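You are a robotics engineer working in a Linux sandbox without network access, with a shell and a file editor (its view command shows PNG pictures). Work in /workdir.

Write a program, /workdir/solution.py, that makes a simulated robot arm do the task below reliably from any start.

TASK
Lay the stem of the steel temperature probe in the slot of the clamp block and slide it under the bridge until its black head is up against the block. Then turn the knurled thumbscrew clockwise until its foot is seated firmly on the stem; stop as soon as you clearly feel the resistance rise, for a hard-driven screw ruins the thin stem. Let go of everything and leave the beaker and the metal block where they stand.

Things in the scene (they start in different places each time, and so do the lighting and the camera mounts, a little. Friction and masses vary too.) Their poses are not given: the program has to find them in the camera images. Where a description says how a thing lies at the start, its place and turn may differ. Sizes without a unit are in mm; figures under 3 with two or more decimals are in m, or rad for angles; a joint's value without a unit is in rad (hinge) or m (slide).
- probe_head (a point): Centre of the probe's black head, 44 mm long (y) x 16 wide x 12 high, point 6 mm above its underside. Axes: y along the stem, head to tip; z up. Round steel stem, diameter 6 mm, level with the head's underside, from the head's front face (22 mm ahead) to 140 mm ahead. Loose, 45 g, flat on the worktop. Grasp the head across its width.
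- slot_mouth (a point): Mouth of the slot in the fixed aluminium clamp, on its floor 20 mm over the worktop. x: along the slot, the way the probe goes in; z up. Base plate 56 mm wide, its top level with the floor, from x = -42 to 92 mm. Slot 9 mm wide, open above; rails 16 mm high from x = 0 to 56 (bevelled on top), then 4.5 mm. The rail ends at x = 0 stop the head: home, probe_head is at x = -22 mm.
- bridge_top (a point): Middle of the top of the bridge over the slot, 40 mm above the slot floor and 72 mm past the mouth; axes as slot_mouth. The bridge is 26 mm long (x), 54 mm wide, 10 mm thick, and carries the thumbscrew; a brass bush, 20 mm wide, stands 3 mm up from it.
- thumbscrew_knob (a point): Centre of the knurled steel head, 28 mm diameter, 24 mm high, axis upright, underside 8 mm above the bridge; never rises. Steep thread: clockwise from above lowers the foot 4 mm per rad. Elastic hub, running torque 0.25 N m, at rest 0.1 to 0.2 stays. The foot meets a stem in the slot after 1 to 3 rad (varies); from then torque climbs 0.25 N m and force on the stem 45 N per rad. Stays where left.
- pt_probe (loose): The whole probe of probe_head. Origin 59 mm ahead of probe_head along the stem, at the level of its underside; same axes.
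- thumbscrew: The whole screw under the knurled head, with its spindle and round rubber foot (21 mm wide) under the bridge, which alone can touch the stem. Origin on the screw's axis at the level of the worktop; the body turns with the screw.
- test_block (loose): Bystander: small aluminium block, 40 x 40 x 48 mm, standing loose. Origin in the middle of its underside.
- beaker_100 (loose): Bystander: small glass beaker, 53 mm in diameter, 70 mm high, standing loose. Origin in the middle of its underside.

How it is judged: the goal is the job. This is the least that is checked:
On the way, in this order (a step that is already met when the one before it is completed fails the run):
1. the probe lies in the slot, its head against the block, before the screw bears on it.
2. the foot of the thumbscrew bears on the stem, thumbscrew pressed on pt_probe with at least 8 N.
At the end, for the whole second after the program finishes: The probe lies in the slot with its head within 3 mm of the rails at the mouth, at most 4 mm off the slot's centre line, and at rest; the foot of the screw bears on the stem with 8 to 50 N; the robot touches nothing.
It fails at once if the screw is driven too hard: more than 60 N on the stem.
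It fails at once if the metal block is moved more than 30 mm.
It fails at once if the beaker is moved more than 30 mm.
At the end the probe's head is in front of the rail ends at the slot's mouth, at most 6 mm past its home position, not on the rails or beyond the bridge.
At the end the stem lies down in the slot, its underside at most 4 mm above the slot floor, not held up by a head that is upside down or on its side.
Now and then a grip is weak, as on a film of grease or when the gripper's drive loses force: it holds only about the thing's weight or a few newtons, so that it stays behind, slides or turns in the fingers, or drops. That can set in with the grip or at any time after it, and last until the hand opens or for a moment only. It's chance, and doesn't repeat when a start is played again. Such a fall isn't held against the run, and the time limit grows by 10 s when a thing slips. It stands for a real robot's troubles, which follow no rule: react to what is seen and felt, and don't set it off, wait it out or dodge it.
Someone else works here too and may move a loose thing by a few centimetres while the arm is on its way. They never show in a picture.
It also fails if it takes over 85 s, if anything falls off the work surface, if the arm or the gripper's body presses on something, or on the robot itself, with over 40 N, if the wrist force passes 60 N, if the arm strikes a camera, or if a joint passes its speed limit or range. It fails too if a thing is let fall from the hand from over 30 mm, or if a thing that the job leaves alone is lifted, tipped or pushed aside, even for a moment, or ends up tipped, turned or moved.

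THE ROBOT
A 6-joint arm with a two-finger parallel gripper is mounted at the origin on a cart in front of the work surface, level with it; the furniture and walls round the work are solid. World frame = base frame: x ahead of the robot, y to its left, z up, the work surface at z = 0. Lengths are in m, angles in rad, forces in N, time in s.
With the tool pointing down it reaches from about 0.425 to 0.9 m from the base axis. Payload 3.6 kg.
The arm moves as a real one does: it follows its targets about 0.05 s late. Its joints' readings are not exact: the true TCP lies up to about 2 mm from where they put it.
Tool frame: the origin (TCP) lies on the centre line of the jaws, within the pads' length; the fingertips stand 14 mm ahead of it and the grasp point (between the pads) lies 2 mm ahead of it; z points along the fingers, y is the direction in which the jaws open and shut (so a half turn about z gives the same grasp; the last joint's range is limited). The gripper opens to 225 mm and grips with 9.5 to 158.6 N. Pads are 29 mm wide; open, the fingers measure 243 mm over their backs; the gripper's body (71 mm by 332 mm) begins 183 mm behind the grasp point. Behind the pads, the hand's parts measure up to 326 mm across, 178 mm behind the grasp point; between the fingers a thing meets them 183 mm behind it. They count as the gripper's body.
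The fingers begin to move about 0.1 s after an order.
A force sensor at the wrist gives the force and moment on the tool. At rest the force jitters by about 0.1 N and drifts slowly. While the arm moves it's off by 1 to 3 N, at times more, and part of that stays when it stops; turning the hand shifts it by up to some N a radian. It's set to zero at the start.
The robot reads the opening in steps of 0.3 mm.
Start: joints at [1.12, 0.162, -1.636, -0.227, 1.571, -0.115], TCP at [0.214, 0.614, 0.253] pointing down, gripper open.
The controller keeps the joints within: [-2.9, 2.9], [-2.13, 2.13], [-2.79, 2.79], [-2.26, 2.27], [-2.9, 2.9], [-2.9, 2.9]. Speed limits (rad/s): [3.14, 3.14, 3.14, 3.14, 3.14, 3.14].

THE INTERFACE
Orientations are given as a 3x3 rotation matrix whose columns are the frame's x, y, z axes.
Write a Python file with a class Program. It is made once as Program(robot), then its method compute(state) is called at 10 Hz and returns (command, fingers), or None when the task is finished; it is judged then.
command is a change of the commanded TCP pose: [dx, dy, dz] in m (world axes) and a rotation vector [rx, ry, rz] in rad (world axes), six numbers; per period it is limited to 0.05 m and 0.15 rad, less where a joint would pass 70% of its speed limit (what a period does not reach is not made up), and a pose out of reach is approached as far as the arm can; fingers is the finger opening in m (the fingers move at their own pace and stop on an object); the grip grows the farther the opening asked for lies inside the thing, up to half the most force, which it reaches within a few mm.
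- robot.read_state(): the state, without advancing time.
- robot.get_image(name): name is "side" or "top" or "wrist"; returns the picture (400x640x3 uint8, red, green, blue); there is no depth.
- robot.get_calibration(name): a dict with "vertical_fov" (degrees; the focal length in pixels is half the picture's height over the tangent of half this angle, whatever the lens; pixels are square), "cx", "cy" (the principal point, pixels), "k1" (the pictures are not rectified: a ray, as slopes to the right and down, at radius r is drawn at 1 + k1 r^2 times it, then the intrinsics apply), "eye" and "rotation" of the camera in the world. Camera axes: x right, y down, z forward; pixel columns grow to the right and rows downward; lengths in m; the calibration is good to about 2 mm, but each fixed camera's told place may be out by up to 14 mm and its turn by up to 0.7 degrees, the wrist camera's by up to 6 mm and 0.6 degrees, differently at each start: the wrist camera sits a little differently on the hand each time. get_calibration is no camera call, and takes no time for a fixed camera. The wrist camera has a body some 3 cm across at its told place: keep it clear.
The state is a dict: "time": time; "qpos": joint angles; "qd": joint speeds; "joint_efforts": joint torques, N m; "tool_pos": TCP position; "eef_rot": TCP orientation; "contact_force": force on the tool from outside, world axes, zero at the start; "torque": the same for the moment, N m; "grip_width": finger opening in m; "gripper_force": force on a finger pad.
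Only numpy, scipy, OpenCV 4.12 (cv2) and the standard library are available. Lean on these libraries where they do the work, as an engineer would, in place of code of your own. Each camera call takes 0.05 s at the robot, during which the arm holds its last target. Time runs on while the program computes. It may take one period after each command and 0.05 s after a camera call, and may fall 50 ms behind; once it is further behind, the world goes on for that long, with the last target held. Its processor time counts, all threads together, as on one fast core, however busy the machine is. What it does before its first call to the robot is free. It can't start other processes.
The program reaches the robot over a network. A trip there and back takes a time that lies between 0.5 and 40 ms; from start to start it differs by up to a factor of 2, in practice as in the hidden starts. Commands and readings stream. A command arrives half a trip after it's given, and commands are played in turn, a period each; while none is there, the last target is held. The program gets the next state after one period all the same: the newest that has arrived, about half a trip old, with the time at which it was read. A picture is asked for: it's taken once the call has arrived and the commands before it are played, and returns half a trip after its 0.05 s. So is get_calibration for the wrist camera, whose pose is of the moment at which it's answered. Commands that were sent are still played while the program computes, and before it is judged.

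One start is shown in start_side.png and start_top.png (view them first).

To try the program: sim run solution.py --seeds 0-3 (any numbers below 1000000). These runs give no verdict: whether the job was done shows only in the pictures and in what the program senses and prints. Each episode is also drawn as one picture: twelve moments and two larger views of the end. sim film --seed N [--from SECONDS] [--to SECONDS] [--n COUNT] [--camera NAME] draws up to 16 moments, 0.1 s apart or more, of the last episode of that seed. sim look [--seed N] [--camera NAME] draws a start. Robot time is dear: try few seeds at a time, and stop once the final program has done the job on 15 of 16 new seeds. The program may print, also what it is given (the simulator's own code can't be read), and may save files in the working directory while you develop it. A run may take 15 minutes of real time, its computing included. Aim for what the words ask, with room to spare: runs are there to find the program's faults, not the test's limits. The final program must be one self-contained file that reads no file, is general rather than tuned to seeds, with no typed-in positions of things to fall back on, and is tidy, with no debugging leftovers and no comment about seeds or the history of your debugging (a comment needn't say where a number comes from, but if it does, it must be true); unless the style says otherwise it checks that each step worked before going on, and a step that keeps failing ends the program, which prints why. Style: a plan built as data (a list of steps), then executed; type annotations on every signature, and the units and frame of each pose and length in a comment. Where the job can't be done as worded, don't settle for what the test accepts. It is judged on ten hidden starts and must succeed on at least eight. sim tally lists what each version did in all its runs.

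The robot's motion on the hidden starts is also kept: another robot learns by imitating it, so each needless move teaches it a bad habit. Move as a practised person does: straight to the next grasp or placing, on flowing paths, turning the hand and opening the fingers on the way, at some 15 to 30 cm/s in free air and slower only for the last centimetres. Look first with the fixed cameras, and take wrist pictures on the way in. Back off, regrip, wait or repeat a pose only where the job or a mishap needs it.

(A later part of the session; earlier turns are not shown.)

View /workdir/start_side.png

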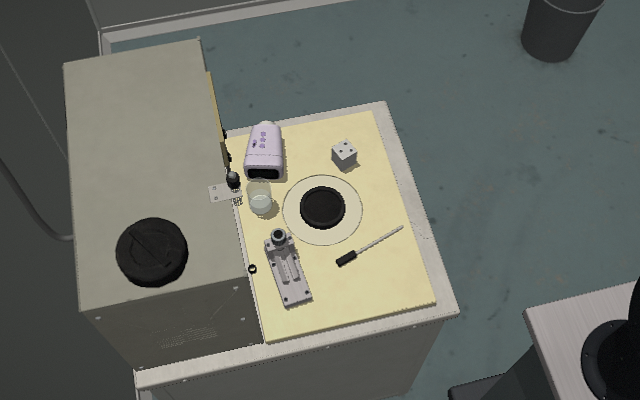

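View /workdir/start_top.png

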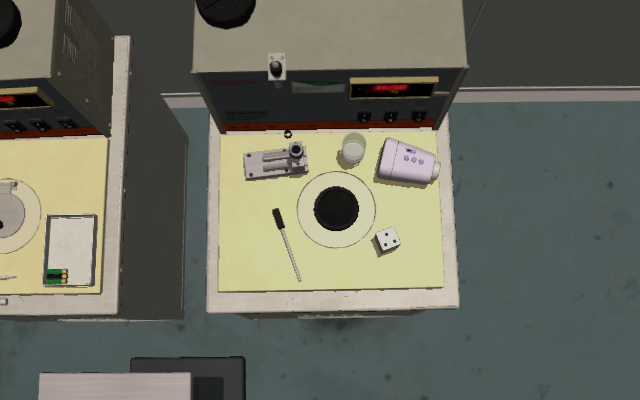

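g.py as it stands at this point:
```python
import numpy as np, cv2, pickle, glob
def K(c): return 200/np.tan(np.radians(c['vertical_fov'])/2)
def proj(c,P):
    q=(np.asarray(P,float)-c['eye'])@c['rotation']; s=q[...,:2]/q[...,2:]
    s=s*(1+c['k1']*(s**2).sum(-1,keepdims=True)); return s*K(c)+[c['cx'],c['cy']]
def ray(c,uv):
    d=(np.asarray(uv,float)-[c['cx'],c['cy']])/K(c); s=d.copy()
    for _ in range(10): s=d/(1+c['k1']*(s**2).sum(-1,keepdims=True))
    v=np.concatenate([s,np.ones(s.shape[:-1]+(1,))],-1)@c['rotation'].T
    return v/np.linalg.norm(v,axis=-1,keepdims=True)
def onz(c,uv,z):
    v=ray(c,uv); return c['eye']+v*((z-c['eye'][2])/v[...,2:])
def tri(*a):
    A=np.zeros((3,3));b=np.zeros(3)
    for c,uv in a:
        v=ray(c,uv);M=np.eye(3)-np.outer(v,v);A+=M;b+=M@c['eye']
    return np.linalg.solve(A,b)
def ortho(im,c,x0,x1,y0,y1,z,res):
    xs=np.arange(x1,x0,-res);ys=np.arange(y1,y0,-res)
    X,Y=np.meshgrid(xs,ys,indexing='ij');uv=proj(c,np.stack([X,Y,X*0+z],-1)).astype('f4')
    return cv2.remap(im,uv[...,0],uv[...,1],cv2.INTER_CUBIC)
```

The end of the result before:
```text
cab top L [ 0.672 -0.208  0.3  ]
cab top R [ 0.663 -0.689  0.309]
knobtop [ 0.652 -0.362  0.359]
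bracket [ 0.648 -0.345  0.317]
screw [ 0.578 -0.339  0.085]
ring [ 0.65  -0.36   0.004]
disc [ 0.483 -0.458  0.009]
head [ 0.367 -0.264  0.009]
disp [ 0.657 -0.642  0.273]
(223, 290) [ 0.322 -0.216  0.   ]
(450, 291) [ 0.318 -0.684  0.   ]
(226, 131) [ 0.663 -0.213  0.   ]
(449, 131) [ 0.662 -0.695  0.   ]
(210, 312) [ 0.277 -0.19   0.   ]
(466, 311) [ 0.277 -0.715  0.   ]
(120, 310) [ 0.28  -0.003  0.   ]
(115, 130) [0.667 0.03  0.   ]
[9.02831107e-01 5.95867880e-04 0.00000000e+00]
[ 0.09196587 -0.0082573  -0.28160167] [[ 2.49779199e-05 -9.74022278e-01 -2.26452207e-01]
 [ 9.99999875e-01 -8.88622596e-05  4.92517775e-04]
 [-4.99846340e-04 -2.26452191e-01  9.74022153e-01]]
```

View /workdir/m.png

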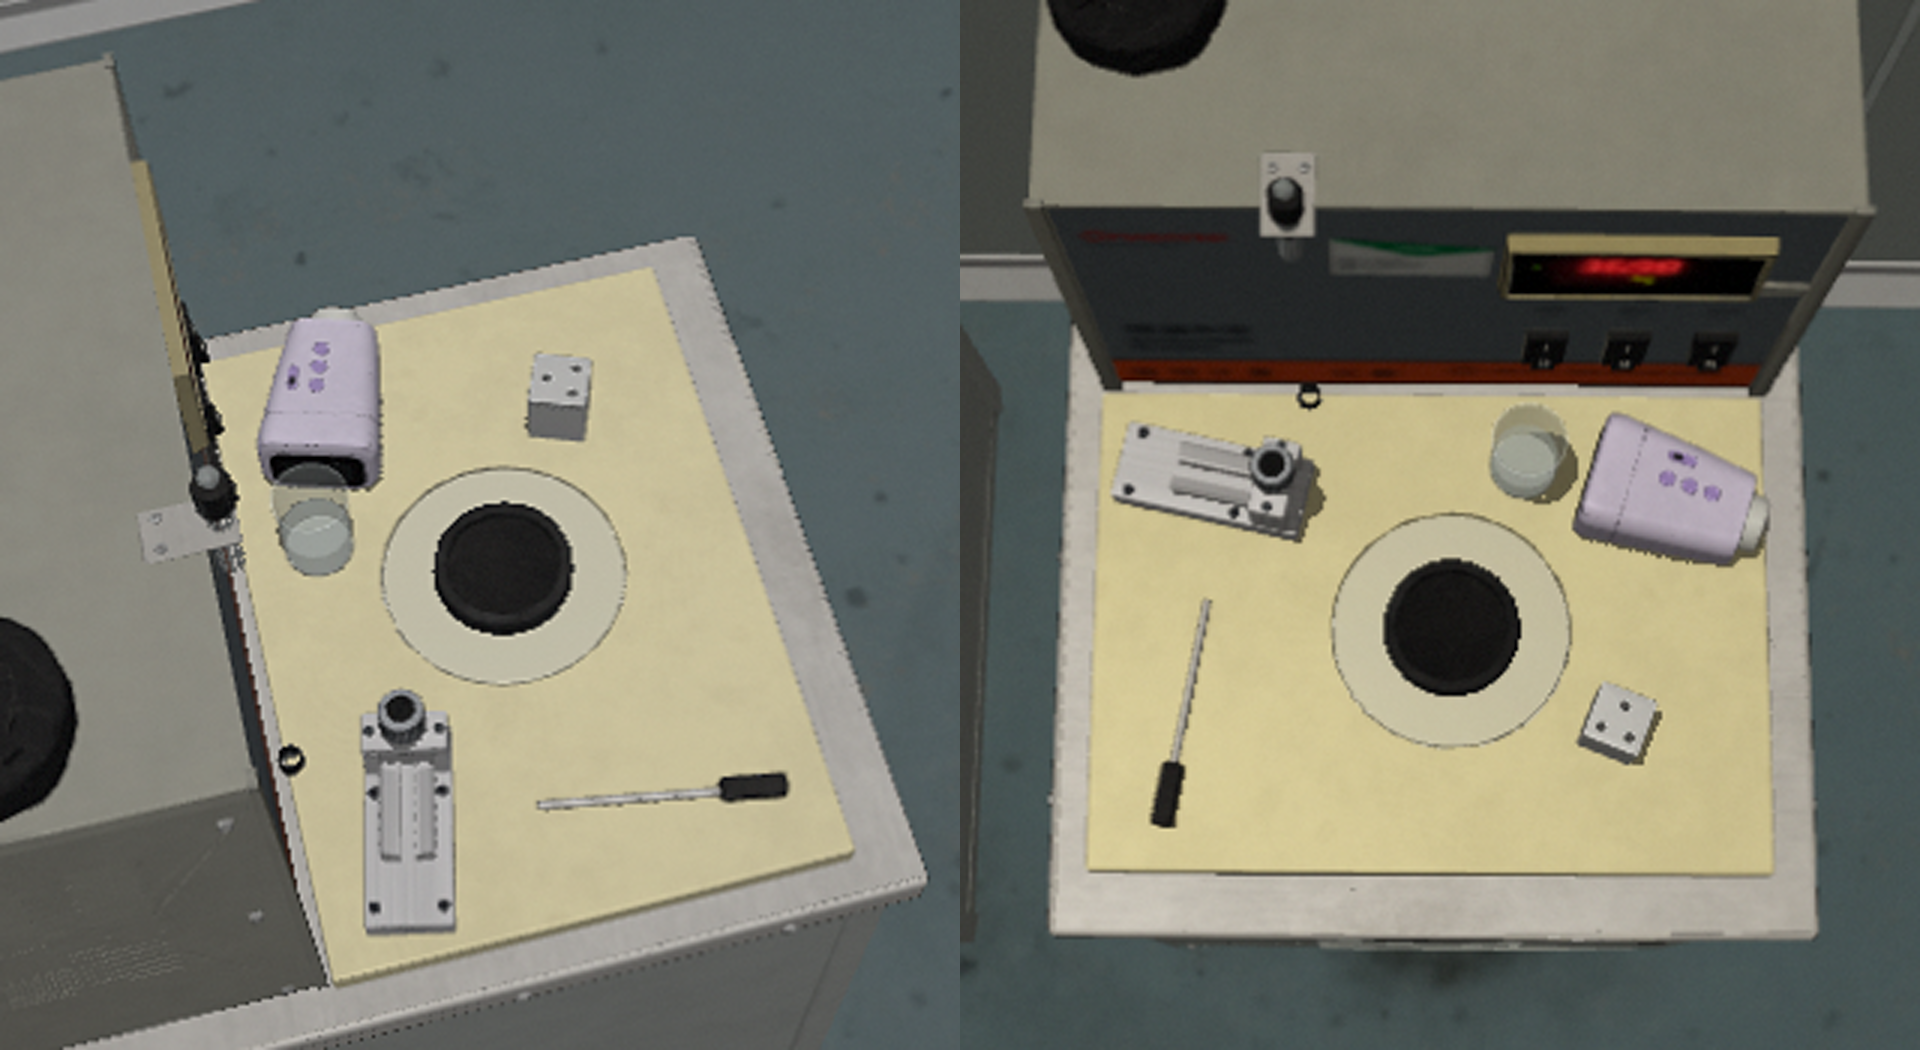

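```bash
cd /workdir; cat > ex1.py <<'E'
import numpy as np, cv2, pickle, os
from scipy.spatial.transform import Rotation as Ro
def T(yaw,pitch=0,roll=0):
    return Ro.from_euler('z',yaw).as_matrix()@np.diag([1.,-1,-1])@Ro.from_euler('yx',[pitch,roll]).as_matrix()
class Program:
    def __init__(s, robot):
        s.r=robot; s.g=None; s.log=[]; s.pics=[]
    def go(s,p,R,n,f):
        p0,R0=s.p.copy(),s.R.copy(); rv=Ro.from_matrix(R@R0.T).as_rotvec()
        for i in range(1,n+1):
            u=i/n;u=u*u*(3-2*u); pn=p0+(np.array(p)-p0)*u; Rn=Ro.from_rotvec(rv*u).as_matrix()@R0
            c=np.r_[pn-s.p,Ro.from_matrix(Rn@s.R.T).as_rotvec()]; s.p,s.R=pn,Rn
            yield c,f
    def snap(s,f):
        for _ in range(3): yield np.zeros(6),f
        d={'st':s.st,'cmd':(s.p,s.R)}
        for n in ('side','top','wrist'):
            d[n]=s.r.get_image(n); d[n+'_c']=s.r.get_calibration(n)
        s.pics.append(d); print(s.st['time'],s.p,s.st['tool_pos'].round(4),s.st['qpos'].round(2),s.st['contact_force'].round(1))
    def run(s):
        s.p,s.R=s.st['tool_pos'].copy(),s.st['eef_rot'].copy()
        yield from s.snap(.1)
        yield from s.go([.48,.25,.27],T(.6),18,.06)
        yield from s.go([.48,-.2,.25],T(0),20,.06)
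        yield from s.snap(.06)
        yield from s.go([.48,-.3,.13],T(0),12,.06)
        yield from s.snap(.04)
        yield from s.go([.56,-.3,.13],T(0,.5),14,.04)
        yield from s.snap(.016)
        yield from s.go([.5,-.25,.2],T(-.8,.5),14,.04)
        yield from s.snap(.0)
        yield from s.go([.5,-.22,.2],T(-1.57,.5),14,.04)
        yield from s.snap(.04)
        yield from s.go([.45,-.25,.2],T(-1.57,0,.4),14,.04)
        yield from s.snap(.04)
        pickle.dump((s.log,s.pics),open('d/ex1.pk','wb'))
    def compute(s, st):
        s.st=st; s.log.append(st)
        if s.g is None: s.g=s.run()
        return next(s.g,None)
E
sim run ex1.py --seeds 0 --film; ls pics
```

```text
seed 0: ran (15.54 s)
  peaks (forces smoothed over 0.04 s; joint_speed as a share of its limit): {'wrist_N': 4.03, 'joint_speed': 0.36}
  printed:
    0.2917 [0.21407427 0.61347253 0.25204678] [0.2141 0.6135 0.252 ] [ 1.12  0.16 -1.64 -0.23  1.57 -0.12] [-0.1 -0.1  0.3]
    4.6083 [ 0.48 -0.2   0.25] [ 0.4796 -0.1998  0.2503] [-0.54 -0.14 -1.95 -0.24  1.57 -0.54] [ 0.9 -0.8  0.2]
    6.3333 [ 0.48 -0.3   0.13] [ 0.4803 -0.3002  0.1307] [-0.69  0.1  -2.1  -0.63  1.57 -0.69] [ 1.  -1.   0.2]
    8.25 [ 0.56 -0.3   0.13] [ 0.5601 -0.2997  0.1309] [-0.82  0.28 -2.46 -1.53  1.93 -0.76] [ 1.  -0.9  1.1]
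    10.175 [ 0.5  -0.25  0.2 ] [ 0.4993 -0.2497  0.1989] [-0.5  -0.02 -2.61 -1.5   1.43  0.26] [ 0.9 -1.3  0.9]
    12.0917 [ 0.5  -0.22  0.2 ] [ 0.5003 -0.2196  0.2015] [-0.23 -0.04 -2.27 -0.78  1.08  1.31] [ 0.3 -2.3  0.8]
    14.0083 [ 0.45 -0.25  0.2 ] [ 0.4507 -0.2501  0.201 ] [-0.88 -0.28 -2.51 -0.92  1.87  0.73] [-0.2 -2.3  0.6]
seed 0 drawn, picture: /workdir/pics/film_2_0.png
1 run
film_2_0.png
look_1.png
look_2.png
look_3.png
look_4.png
look_5.png
look_6.png
look_7.png
look_8.png
```

View /workdir/pics/film_2_0.png

```bash
cd /workdir; python3 -c "
from g import *
log,P=pickle.load(open('d/ex1.pk','rb'))
cv2.imwrite('m.png',np.vstack([np.hstack([d[k][...,::-1] for k in ('side','top','wrist')]) for d in P[1:4]]))
cv2.imwrite('m2.png',np.vstack([np.hstack([d[k][...,::-1] for k in ('side','top','wrist')]) for d in P[4:]]))
for d in P:
  st=d['st'];w=d['wrist_c'];print(st['eef_rot'].T@(w['eye']-st['tool_pos']),st['grip_width'],st['torque'])
"
```

View /workdir/m.png

View /workdir/m2.png

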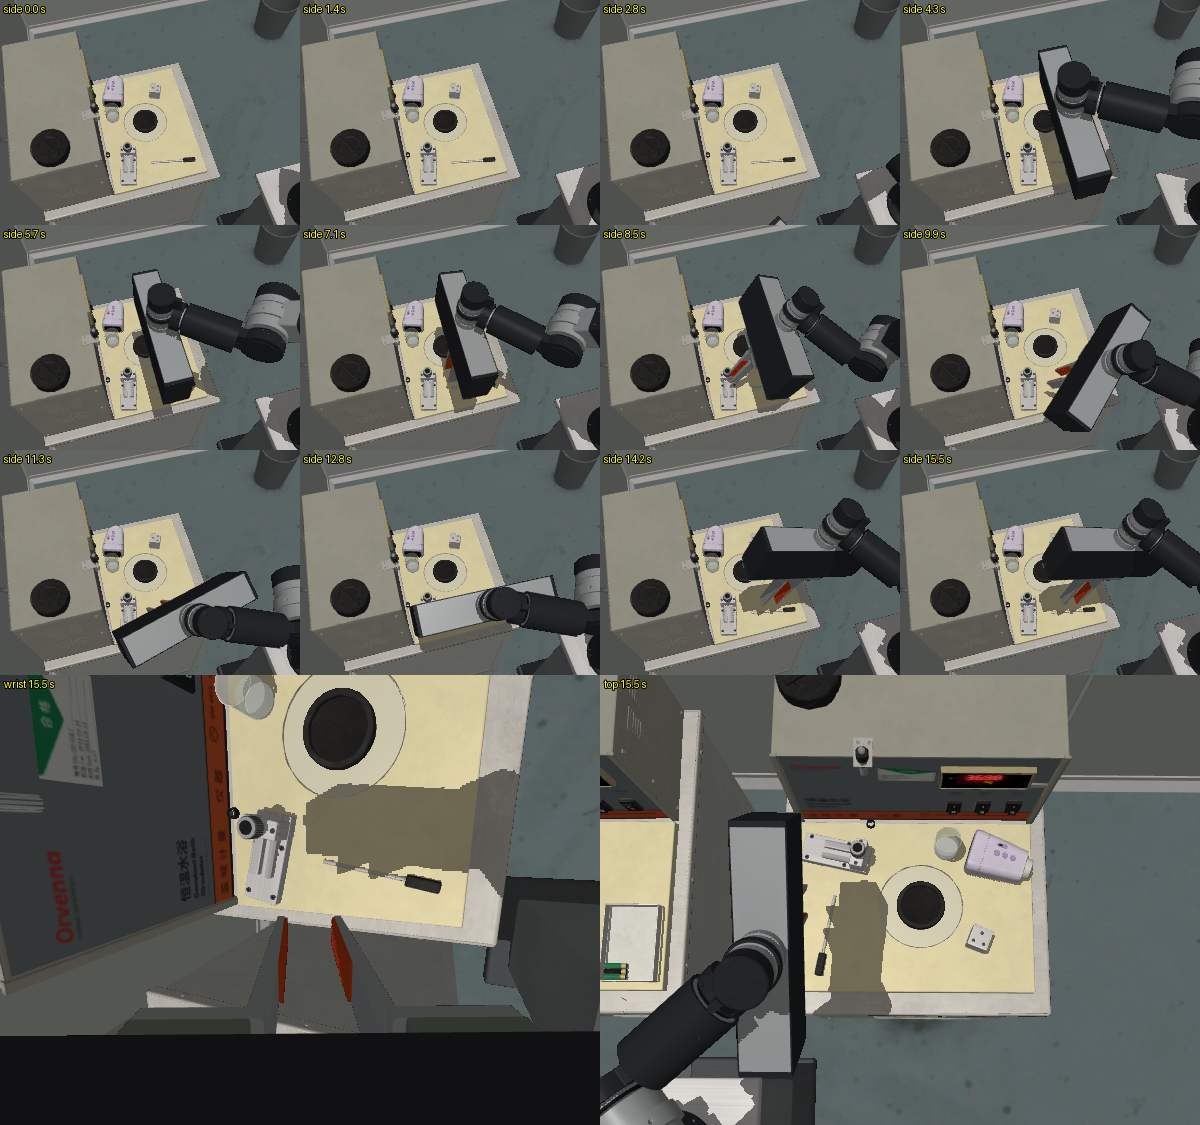

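```text
[ 0.09197172 -0.00825052 -0.28160774] 0.20597900000000002 [ 0.01427543  0.02405728 -0.00373773]
[ 0.09211205 -0.0081745  -0.28178751] 0.06006500000000001 [-0.01593726 -0.04148452 -0.00571694]
[ 0.09190071 -0.00839285 -0.28136874] 0.042778000000000004 [-0.0154248  -0.03608935 -0.01692838]
[ 0.09187197 -0.00819258 -0.28134316] 0.021096 [-0.00853557  1.75335592 -0.02369214]
[ 0.09241227 -0.00866506 -0.28267106] 0.021096 [ 1.28042047  1.17874056 -0.03431045]
[ 0.09163465 -0.0085697  -0.28084237] 0.040141 [ 1.75656451  0.00392586 -0.02813497]
[ 0.09185537 -0.00779005 -0.28146457] 0.039848 [-0.01358687  1.44112726 -0.0469997 ]
```

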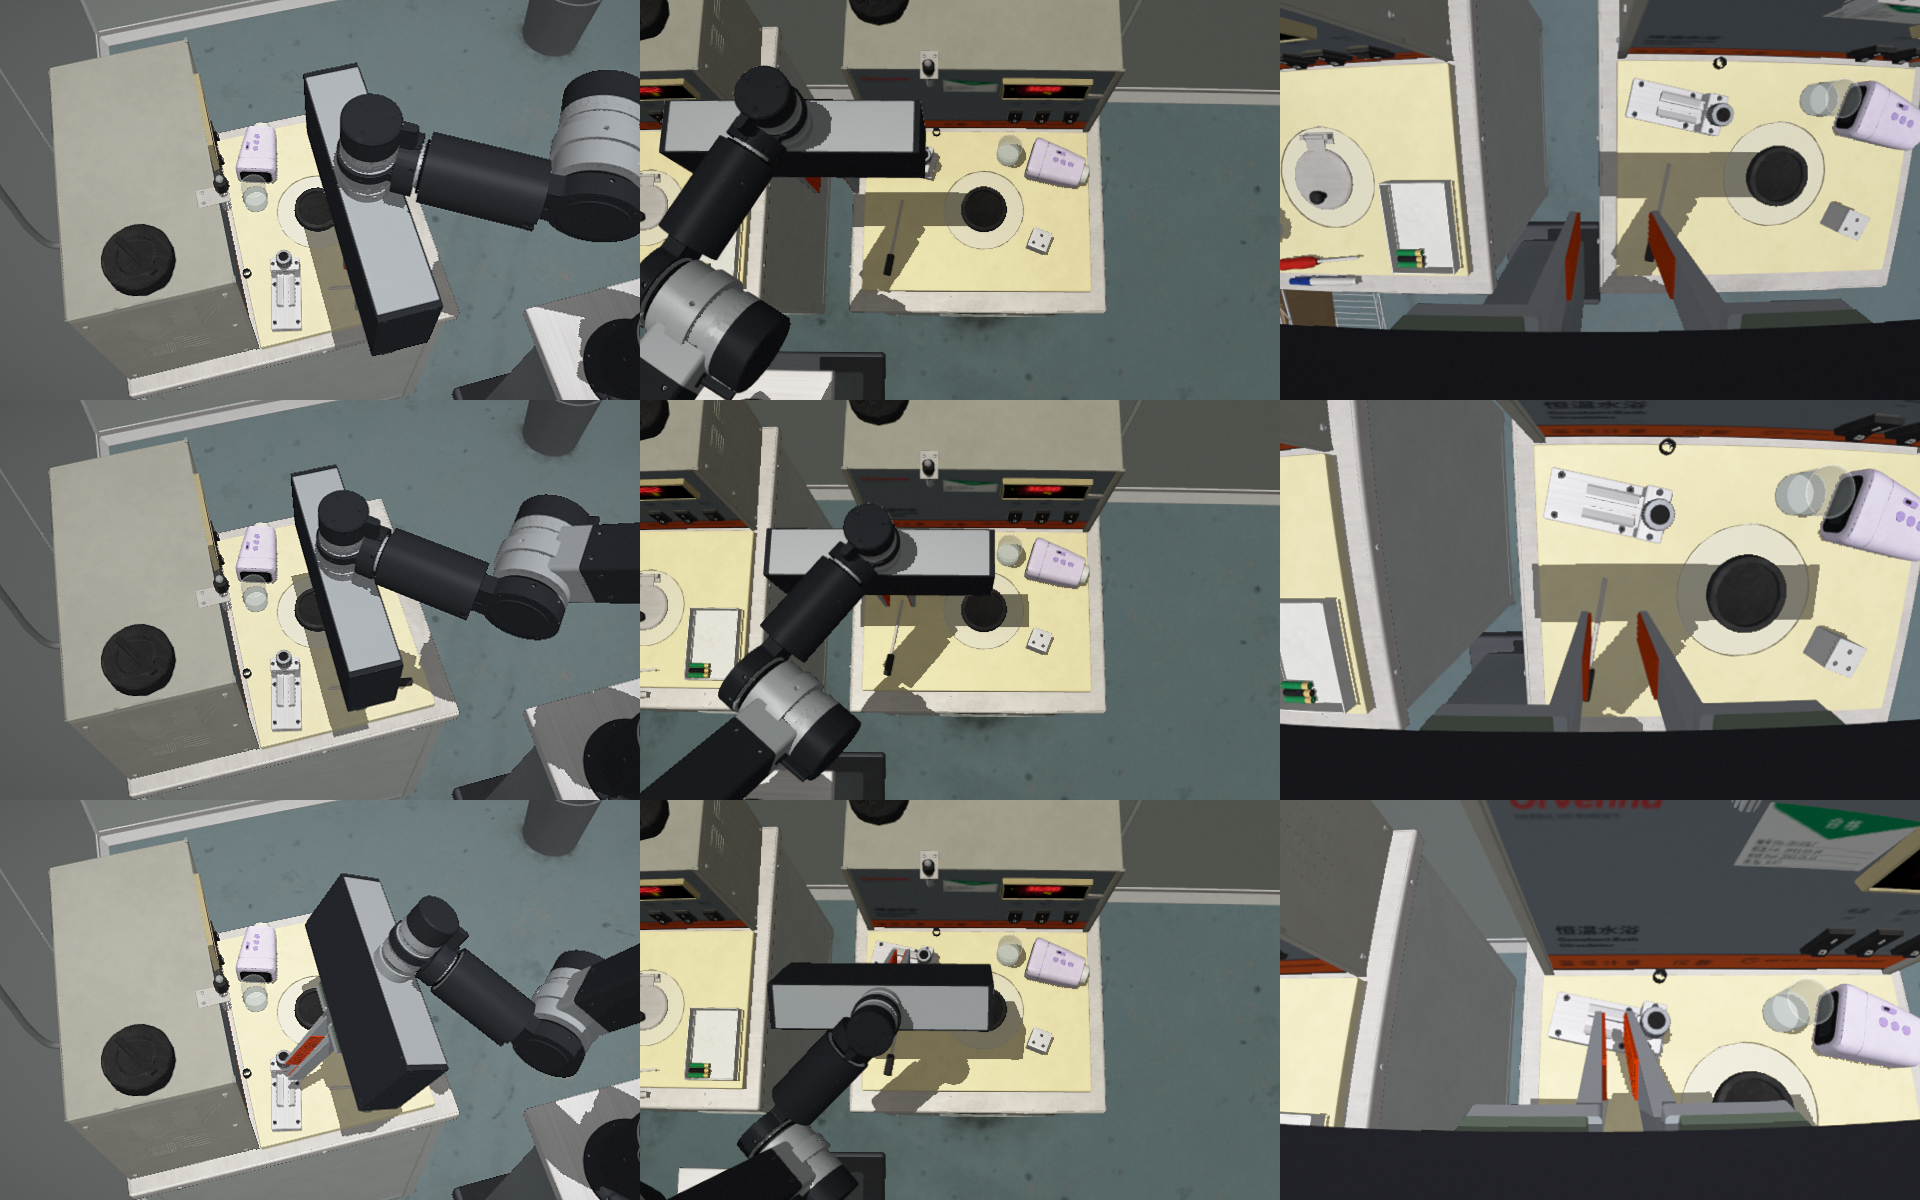

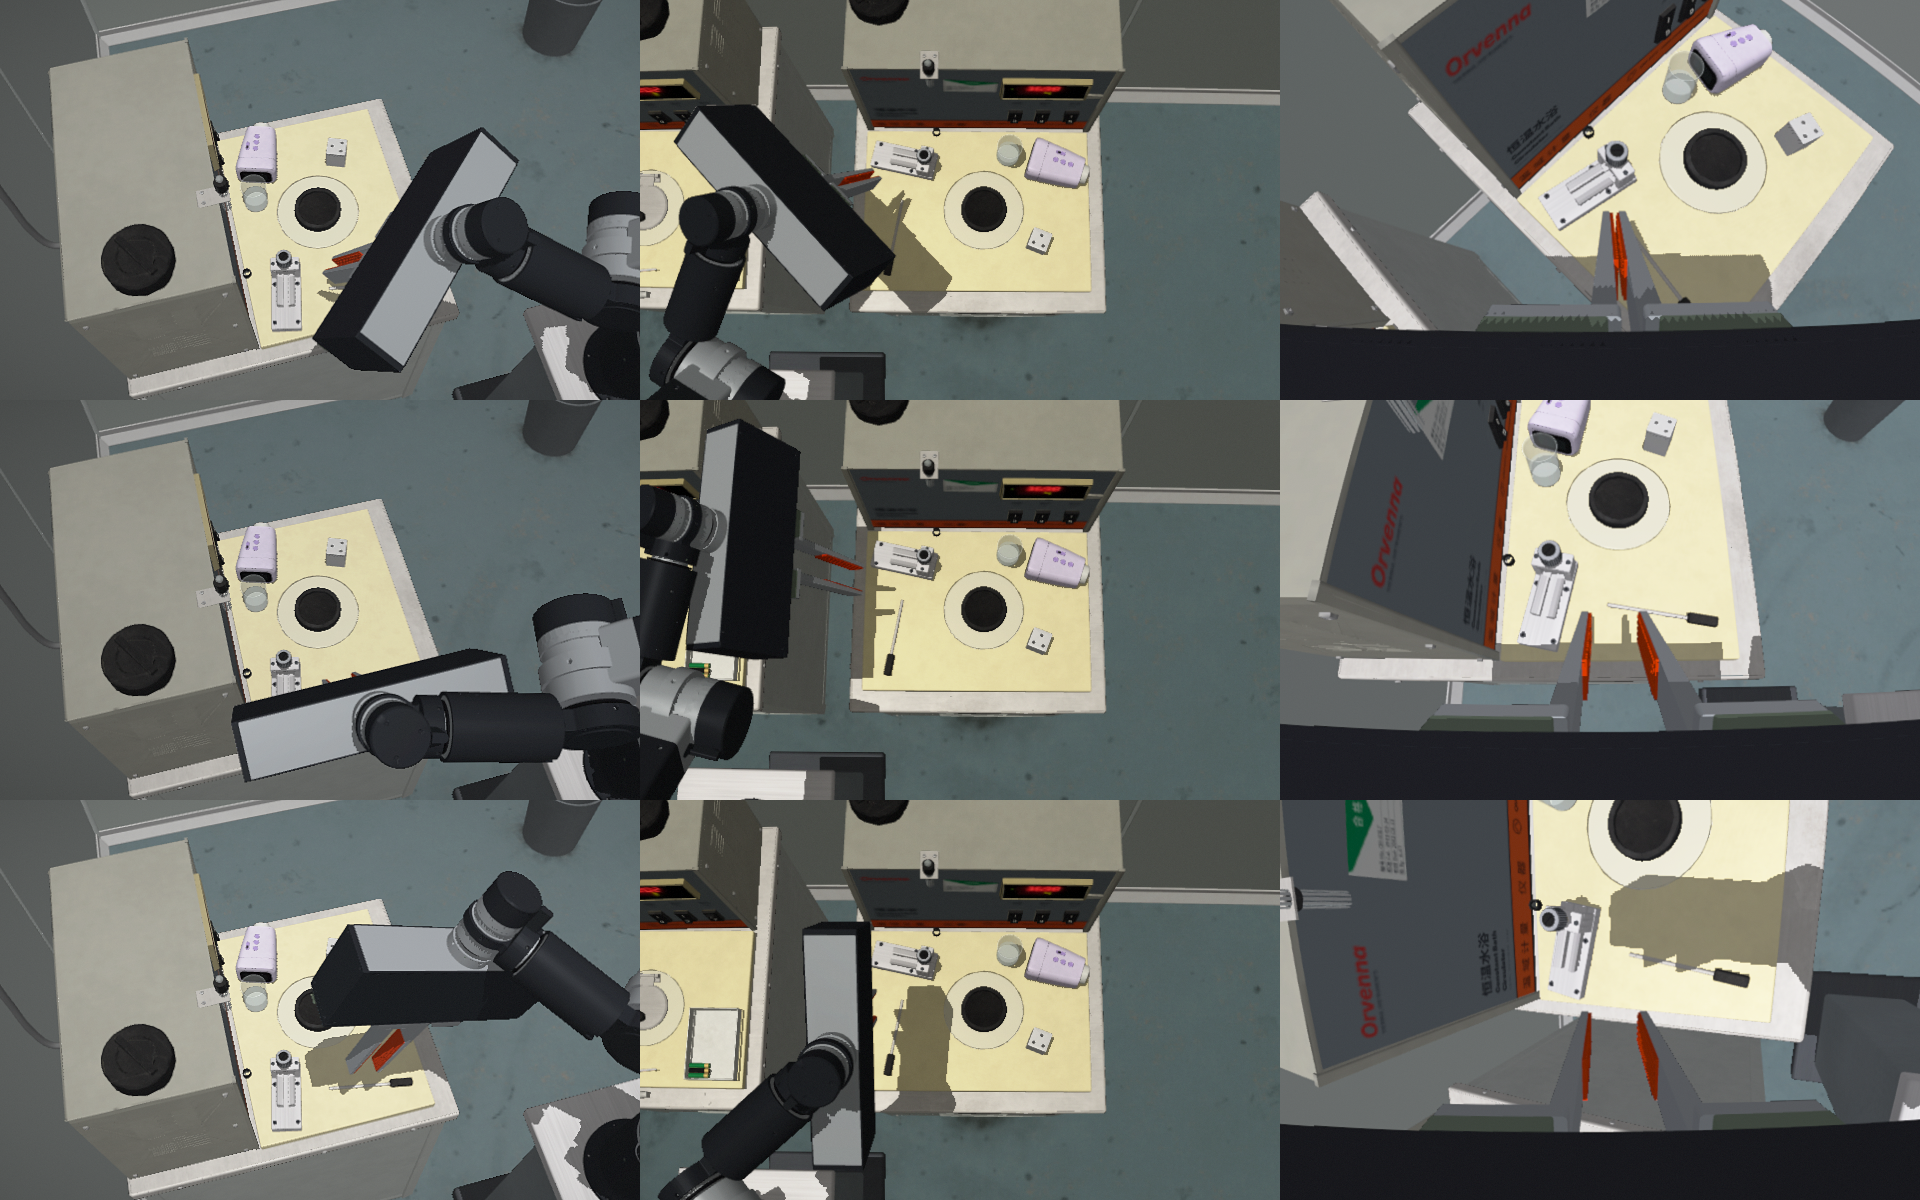

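```bash
cd /workdir; cat > kin.py <<'E'
from g import *
from scipy.optimize import least_squares
from scipy.spatial.transform import Rotation as Ro
log,P=pickle.load(open('d/ex1.pk','rb'))
def fk(q,a):
    h,l2,l3,d4,d5,d6,e1,e2,e3=a
    r=lambda ax,t:Ro.from_euler(ax,t).as_matrix()
    R=r('z',q[0]);p=np.array([0,0,h])+R@[e1,0,0]
    R=R@r('y',q[1]);p=p+R@[e2,0,l2]
    R=R@r('y',-q[2]);p=p+R@[e3,d4,l3]
    R=R@r('y',q[3]);p=p+R@[0,0,d5]
    R=R@r('z',q[4]);p=p+R@[0,-d6,0]
    return p,R
for sg in (1,-1):
  def res(a): return np.concatenate([fk(s['qpos']*[1,1,1,1,sg,1],a)[0]-s['tool_pos'] for s in log[::3]])
  o=least_squares(res,[.2,.4,.35,.1,.1,.4,0,0,0]);print(sg,o.x.round(5),np.abs(o.fun).max())
  for s in log[::40]: print((fk(s['qpos']*[1,1,1,1,sg,1],o.x)[1].T@s['eef_rot']).round(3).ravel(),s['qpos'][5].round(3))
for s in log[:100]: print(round(s['time'],3),s['tool_pos'].round(4),s['contact_force'].round(2),s['torque'].round(3),round(s['grip_width'],4))
E
python3 kin.py
python3 -c "
from g import *
log,P=pickle.load(open('d/ex1.pk','rb'))
z=lambda im,x,y,w,h,f:cv2.resize(im[y:y+h,x:x+w,::-1],None,fx=f,fy=f,interpolation=cv2.INTER_CUBIC)
cv2.imwrite('m.png',np.vstack([np.hstack([z(P[2]['wrist'],255,25,160,130,6),z(P[3]['wrist'],255,160,160,130,6)]),np.hstack([z(P[5]['wrist'],210,130,160,130,6),z(P[5]['wrist'],280,190,160,130,6)])]))
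"
```

View /workdir/m.png

```text
1 [ 0.2799   0.4294   0.34454  0.07479  0.2409   0.37378 -0.       0.
  0.     ] 4.136977982405199e-10
[ 0.115 -0.993 -0.     0.     0.    -1.     0.993  0.115  0.   ] -0.115
[ 0.51 -0.86 -0.   -0.    0.   -1.    0.86  0.51 -0.  ] -0.536
[ 0.577 -0.817 -0.     0.     0.    -1.     0.817  0.577  0.   ] -0.615
[-0.783 -0.623 -0.     0.    -0.    -1.     0.623 -0.783  0.   ] 0.899
-1 [-0.44375  0.20333  0.03284  0.07374  0.18661  0.29988  0.24999  0.04063
 -0.19466] 0.06488849328734342
[-0.115  0.993 -0.    -0.     0.     1.     0.993  0.115  0.   ] -0.115
[-0.51  0.86  0.    0.   -0.    1.    0.86  0.51 -0.  ] -0.536
[-0.471  0.667 -0.578 -0.333  0.472  0.816  0.817  0.577  0.   ] -0.615
[ 0.771  0.613 -0.171  0.134  0.107  0.985  0.623 -0.783  0.   ] 0.899
0.0 [0.2141 0.6135 0.252 ] [0. 0. 0.] [-0.    -0.001  0.001] 0.2247
0.092 [0.2141 0.6135 0.252 ] [-0.07 -0.06  0.45] [ 0.002  0.002 -0.004] 0.2247
0.192 [0.2141 0.6135 0.2521] [-0.11  0.13  0.41] [ 0.017  0.015 -0.016] 0.2186
0.292 [0.2141 0.6135 0.252 ] [-0.07 -0.11  0.27] [ 0.014  0.024 -0.004] 0.206
0.608 [0.2145 0.6133 0.2521] [-1.21  1.83 -1.06] [0.222 0.11  0.006] 0.1632
0.708 [0.2186 0.6089 0.2532] [-2.    1.35  1.05] [ 0.206  0.123 -0.011] 0.1497
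0.808 [0.2267 0.5965 0.2532] [-1.93  0.93 -0.11] [0.129 0.087 0.005] 0.1362
0.908 [0.2389 0.5796 0.254 ] [-0.65  0.38 -0.62] [ 0.089  0.051 -0.009] 0.1228
1.008 [0.2542 0.5591 0.2553] [ 0.36  1.42 -0.14] [0.108 0.04  0.002] 0.1093
1.108 [0.2719 0.5354 0.2568] [0.03 1.4  0.23] [ 0.075  0.016 -0.017] 0.0958
1.208 [0.292  0.5096 0.2588] [ 1.07  2.19 -0.19] [ 0.072  0.004 -0.001] 0.0823
1.308 [0.3141 0.4822 0.2613] [-1.41  1.83  0.19] [ 0.141 -0.059  0.008] 0.0689
1.408 [0.3362 0.4526 0.263 ] [ 0.23  1.65 -0.48] [ 0.03  -0.016  0.012] 0.0612
1.508 [0.3583 0.4222 0.2645] [ 1.66  0.87 -0.28] [ 0.031 -0.026 -0.005] 0.0601
1.608 [0.3803 0.3922 0.2659] [0.79 1.98 1.45] [-0.002 -0.038 -0.01 ] 0.0601
1.708 [0.4015 0.3631 0.2673] [1.72 0.56 0.04] [-0.026 -0.038 -0.001] 0.0601
1.808 [0.4213 0.3359 0.2686] [ 0.66  0.77 -0.18] [-0.019 -0.076 -0.008] 0.0601
1.908 [0.4385 0.3108 0.2687] [ 2.05 -0.58  0.26] [-0.007 -0.107  0.   ] 0.0601
2.008 [0.4522 0.2885 0.268 ] [ 1.92 -1.1   0.16] [-0.062 -0.071  0.002] 0.0601
2.108 [0.4634 0.2707 0.2689] [ 0.89 -0.62 -0.02] [-0.076 -0.037 -0.004] 0.0601
2.208 [0.4726 0.2583 0.2707] [-0.23 -1.17  0.75] [-0.099 -0.037 -0.008] 0.0601
2.308 [0.4779 0.2516 0.2711] [ 1.15 -0.63  0.85] [-0.124 -0.085 -0.01 ] 0.0601
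2.408 [0.4798 0.2486 0.2709] [1.37 0.05 0.27] [ 0.038 -0.079 -0.01 ] 0.0601
2.508 [0.4817 0.2439 0.2708] [ 0.5   0.5  -1.86] [ 0.107 -0.034  0.005] 0.0601
2.608 [0.4831 0.2329 0.271 ] [1.14 0.52 0.25] [ 0.127 -0.086  0.008] 0.0601
2.708 [0.4823 0.2158 0.2697] [ 0.49  1.11 -0.89] [ 0.076 -0.009 -0.   ] 0.0601
2.808 [0.4823 0.1945 0.2688] [1.36 0.34 0.03] [ 0.062 -0.038 -0.003] 0.0601
2.908 [0.4824 0.1695 0.2678] [ 1.59 -0.4   0.06] [ 0.048 -0.04  -0.008] 0.0601
3.008 [0.4824 0.1414 0.2666] [-0.4  -1.61  0.73] [ 0.043 -0.04   0.002] 0.0601
3.108 [0.4824 0.1109 0.2653] [2.34 1.26 0.26] [ 0.01  -0.067  0.   ] 0.0601
3.208 [0.4823 0.0786 0.2639] [ 0.79 -1.11  0.5 ] [ 0.013 -0.07  -0.005] 0.0601
3.308 [0.4818 0.0453 0.2621] [ 2.6  -1.53  0.31] [ 0.002 -0.081 -0.006] 0.0601
3.408 [0.4807 0.0117 0.2599] [ 0.33 -1.04  1.13] [-0.018 -0.085 -0.012] 0.0601
3.508 [ 0.479  -0.0214  0.2581] [ 1.7  -0.17 -2.39] [-0.02  -0.025 -0.022] 0.0601
3.608 [ 0.4789 -0.0537  0.2584] [ 1.17 -0.02 -0.15] [-0.048 -0.077 -0.019] 0.0601
3.708 [ 0.477  -0.0839  0.2552] [ 1.14 -2.05  0.85] [-0.057 -0.076 -0.019] 0.0601
3.808 [ 0.4751 -0.1115  0.2515] [ 1.46 -1.15 -1.19] [-0.057 -0.038 -0.018] 0.0601
3.908 [ 0.4751 -0.1368  0.2503] [ 2.02 -1.06 -0.46] [-0.083 -0.081 -0.005] 0.0601
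4.008 [ 0.4751 -0.1586  0.2494] [ 1.01 -0.51  0.05] [-0.091 -0.081 -0.01 ] 0.0601
4.108 [ 0.4753 -0.1762  0.2487] [ 1.17 -1.51  0.  ] [-0.074  0.    -0.016] 0.0601
4.208 [ 0.477  -0.1896  0.2492] [ 1.74 -2.01  0.78] [-0.125 -0.067 -0.013] 0.0601
4.308 [ 0.4782 -0.1972  0.2496] [ 1.2  -1.8  -0.11] [-0.139 -0.048 -0.016] 0.0601
4.408 [ 0.4789 -0.1994  0.2499] [ 0.93 -1.14  0.23] [-0.085 -0.05  -0.01 ] 0.0601
4.508 [ 0.4793 -0.1996  0.2501] [ 1.05 -1.01  0.08] [-0.016 -0.032 -0.019] 0.0601
4.608 [ 0.4796 -0.1998  0.2503] [ 0.9  -0.82  0.24] [-0.016 -0.041 -0.006] 0.0601
4.933 [ 0.4807 -0.2008  0.2505] [1.21 0.24 0.27] [ 0.064 -0.002 -0.013] 0.0601
5.033 [ 0.4832 -0.2054  0.25  ] [ 2.18 -0.94  3.26] [ 0.004 -0.148 -0.017] 0.0601
5.133 [ 0.4831 -0.212   0.2419] [ 0.03 -0.96 -0.02] [ 0.036 -0.023 -0.019] 0.0601
5.233 [ 0.4825 -0.2208  0.23  ] [ 1.46 -1.49  0.62] [ 0.036 -0.029 -0.001] 0.0601
5.333 [ 0.4824 -0.2318  0.2169] [ 1.4  -0.96  0.42] [ 0.029 -0.047 -0.009] 0.0601
5.433 [ 0.4824 -0.2438  0.2024] [ 1.05 -0.7   0.41] [ 0.015 -0.036 -0.026] 0.0601
5.533 [ 0.4824 -0.2563  0.1874] [ 1.42 -1.16  1.04] [-0.009 -0.023 -0.028] 0.0601
5.633 [ 0.4823 -0.2685  0.1727] [ 0.12 -0.49  0.25] [-0.001 -0.02  -0.011] 0.0601
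5.733 [ 0.4822 -0.2797  0.1591] [ 1.85 -1.58  1.07] [-0.022 -0.013 -0.023] 0.0601
5.833 [ 0.4821 -0.2892  0.1476] [ 1.37 -1.84 -0.46] [-0.029 -0.014 -0.016] 0.0601
5.933 [ 0.4819 -0.2962  0.1387] [ 1.85 -1.03  0.47] [-0.065 -0.029 -0.023] 0.0601
6.033 [ 0.4812 -0.2998  0.133 ] [ 0.95 -1.29 -0.67] [-0.048  0.013 -0.014] 0.0601
6.133 [ 0.4807 -0.3006  0.1312] [ 0.79 -1.15 -0.35] [-0.027 -0.009 -0.017] 0.0601
6.233 [ 0.4805 -0.3004  0.1309] [ 1.15 -0.71  0.25] [ 0.004 -0.062 -0.021] 0.0536
6.333 [ 0.4803 -0.3002  0.1307] [ 1.03 -1.04  0.22] [-0.015 -0.036 -0.017] 0.0428
6.65 [ 0.4806 -0.2995  0.1301] [ 1.27 -0.94  0.01] [-0.007 -0.021 -0.015] 0.0401
6.75 [ 0.4825 -0.2994  0.1295] [ 1.21 -1.11  0.53] [-0.024 -0.003 -0.011] 0.0401
6.85 [ 0.4863 -0.2993  0.1286] [ 1.79 -1.18  0.93] [-0.015  0.099 -0.01 ] 0.0401
6.95 [ 0.4917 -0.2992  0.1281] [ 0.79 -0.98  0.59] [-0.044  0.237 -0.012] 0.0401
7.05 [ 0.4987 -0.2993  0.1289] [ 1.13 -1.63  0.55] [-0.028  0.407 -0.009] 0.0401
7.15 [ 0.507  -0.2998  0.1309] [ 1.62 -0.42  2.21] [-0.042  0.541 -0.02 ] 0.0401
7.25 [ 0.5154 -0.2999  0.1314] [ 0.72 -0.69  0.  ] [-0.039  0.757 -0.033] 0.0401
7.35 [ 0.5238 -0.2999  0.1315] [ 1.8  -1.16  1.34] [-0.025  0.953 -0.028] 0.0401
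7.45 [ 0.5322 -0.2999  0.1315] [ 0.68 -0.12  0.74] [-0.04   1.144 -0.029] 0.0401
7.55 [ 0.54   -0.2999  0.1315] [ 1.58 -0.85  0.44] [-0.029  1.321 -0.025] 0.0401
7.65 [ 0.547  -0.2999  0.1314] [ 0.28 -1.41  0.43] [-0.023  1.482 -0.034] 0.0401
7.75 [ 0.5528 -0.2999  0.1314] [ 0.27 -0.86  0.89] [-0.021  1.612 -0.038] 0.0401
7.85 [ 0.5571 -0.2998  0.1314] [ 1.08 -0.9   0.84] [-0.002  1.699 -0.031] 0.0401
7.95 [ 0.5594 -0.2998  0.1313] [ 0.65 -0.78  0.84] [-0.002  1.761 -0.032] 0.0401
8.05 [ 0.5601 -0.2998  0.1311] [ 0.82 -0.73  0.58] [-0.     1.774 -0.021] 0.0401
8.15 [ 0.5601 -0.2997  0.131 ] [ 1.06 -0.62  0.98] [ 0.003  1.735 -0.034] 0.0337
8.25 [ 0.5601 -0.2997  0.1309] [ 1.01 -0.95  1.05] [-0.009  1.753 -0.024] 0.0211
8.575 [ 0.5599 -0.2995  0.1307] [ 0.93 -1.52  0.73] [-0.052  1.758 -0.039] 0.0161
8.675 [ 0.558  -0.2986  0.1304] [ 0.8  -2.54 -1.01] [-0.076  1.895 -0.082] 0.0223
8.775 [ 0.5543 -0.2963  0.1321] [ 2.42 -1.93 -0.05] [ 0.025  1.786 -0.074] 0.0349
8.875 [ 0.5501 -0.293   0.1367] [ 0.84 -1.69 -0.51] [ 0.142  1.747 -0.047] 0.0393
8.975 [ 0.545  -0.2887  0.1426] [ 0.98 -2.43  1.47] [ 0.269  1.7   -0.04 ] 0.0398
9.075 [ 0.5393 -0.2838  0.1494] [ 0.87 -2.06  1.19] [ 0.421  1.672 -0.037] 0.0398
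9.175 [ 0.5331 -0.2786  0.1566] [ 0.99 -1.78  0.65] [ 0.566  1.627 -0.046] 0.0401
9.275 [ 0.5271 -0.2735  0.1648] [ 1.02 -1.48  0.21] [ 0.751  1.653 -0.027] 0.0401
9.375 [ 0.5221 -0.2691  0.1748] [ 0.9 -1.7  2.2] [ 0.822  1.443 -0.031] 0.0401
9.475 [ 0.5162 -0.2641  0.1816] [ 0.84 -2.    1.63] [ 0.974  1.447 -0.031] 0.0401
9.575 [ 0.5106 -0.2594  0.1873] [ 1.62 -1.83  1.3 ] [ 1.047  1.315 -0.043] 0.0401
9.675 [ 0.5044 -0.2546  0.1902] [ 1.46 -2.18  2.05] [ 1.157  1.28  -0.026] 0.0401
9.775 [ 0.4995 -0.2508  0.1917] [ 0.44 -1.18  0.45] [ 1.28   1.303 -0.041] 0.0401
9.875 [ 0.4975 -0.2493  0.1938] [ 0.28 -1.26  0.58] [ 1.282  1.246 -0.028] 0.0401
9.975 [ 0.4977 -0.2494  0.196 ] [ 0.13 -1.56  0.82] [ 1.255  1.203 -0.037] 0.0401
10.075 [ 0.4987 -0.2496  0.1977] [ 0.75 -1.27  0.94] [ 1.282  1.183 -0.028] 0.0337
10.175 [ 0.4993 -0.2497  0.1989] [ 0.91 -1.33  0.93] [ 1.28   1.179 -0.034] 0.0211
10.492 [ 0.5001 -0.2495  0.2004] [ 0.62 -2.33  0.75] [ 1.243  1.214 -0.045] 0.0006
10.592 [ 0.5001 -0.2488  0.2004] [ 0.43 -2.49  1.12] [ 1.224  1.216 -0.056] 0.0067
10.692 [ 0.5001 -0.2473  0.2004] [ 0.93 -2.89  1.62] [ 1.285  1.163 -0.045] 0.0193
10.792 [ 0.5001 -0.2452  0.2004] [-0.78 -3.6   1.16] [ 1.333  1.08  -0.057] 0.0328
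10.892 [ 0.5001 -0.2426  0.2003] [ 0.9  -2.83  0.91] [ 1.43   0.991 -0.047] 0.0393
10.992 [ 0.5001 -0.2397  0.2003] [ 0.2  -2.47  0.6 ] [ 1.5    0.857 -0.029] 0.0398
```

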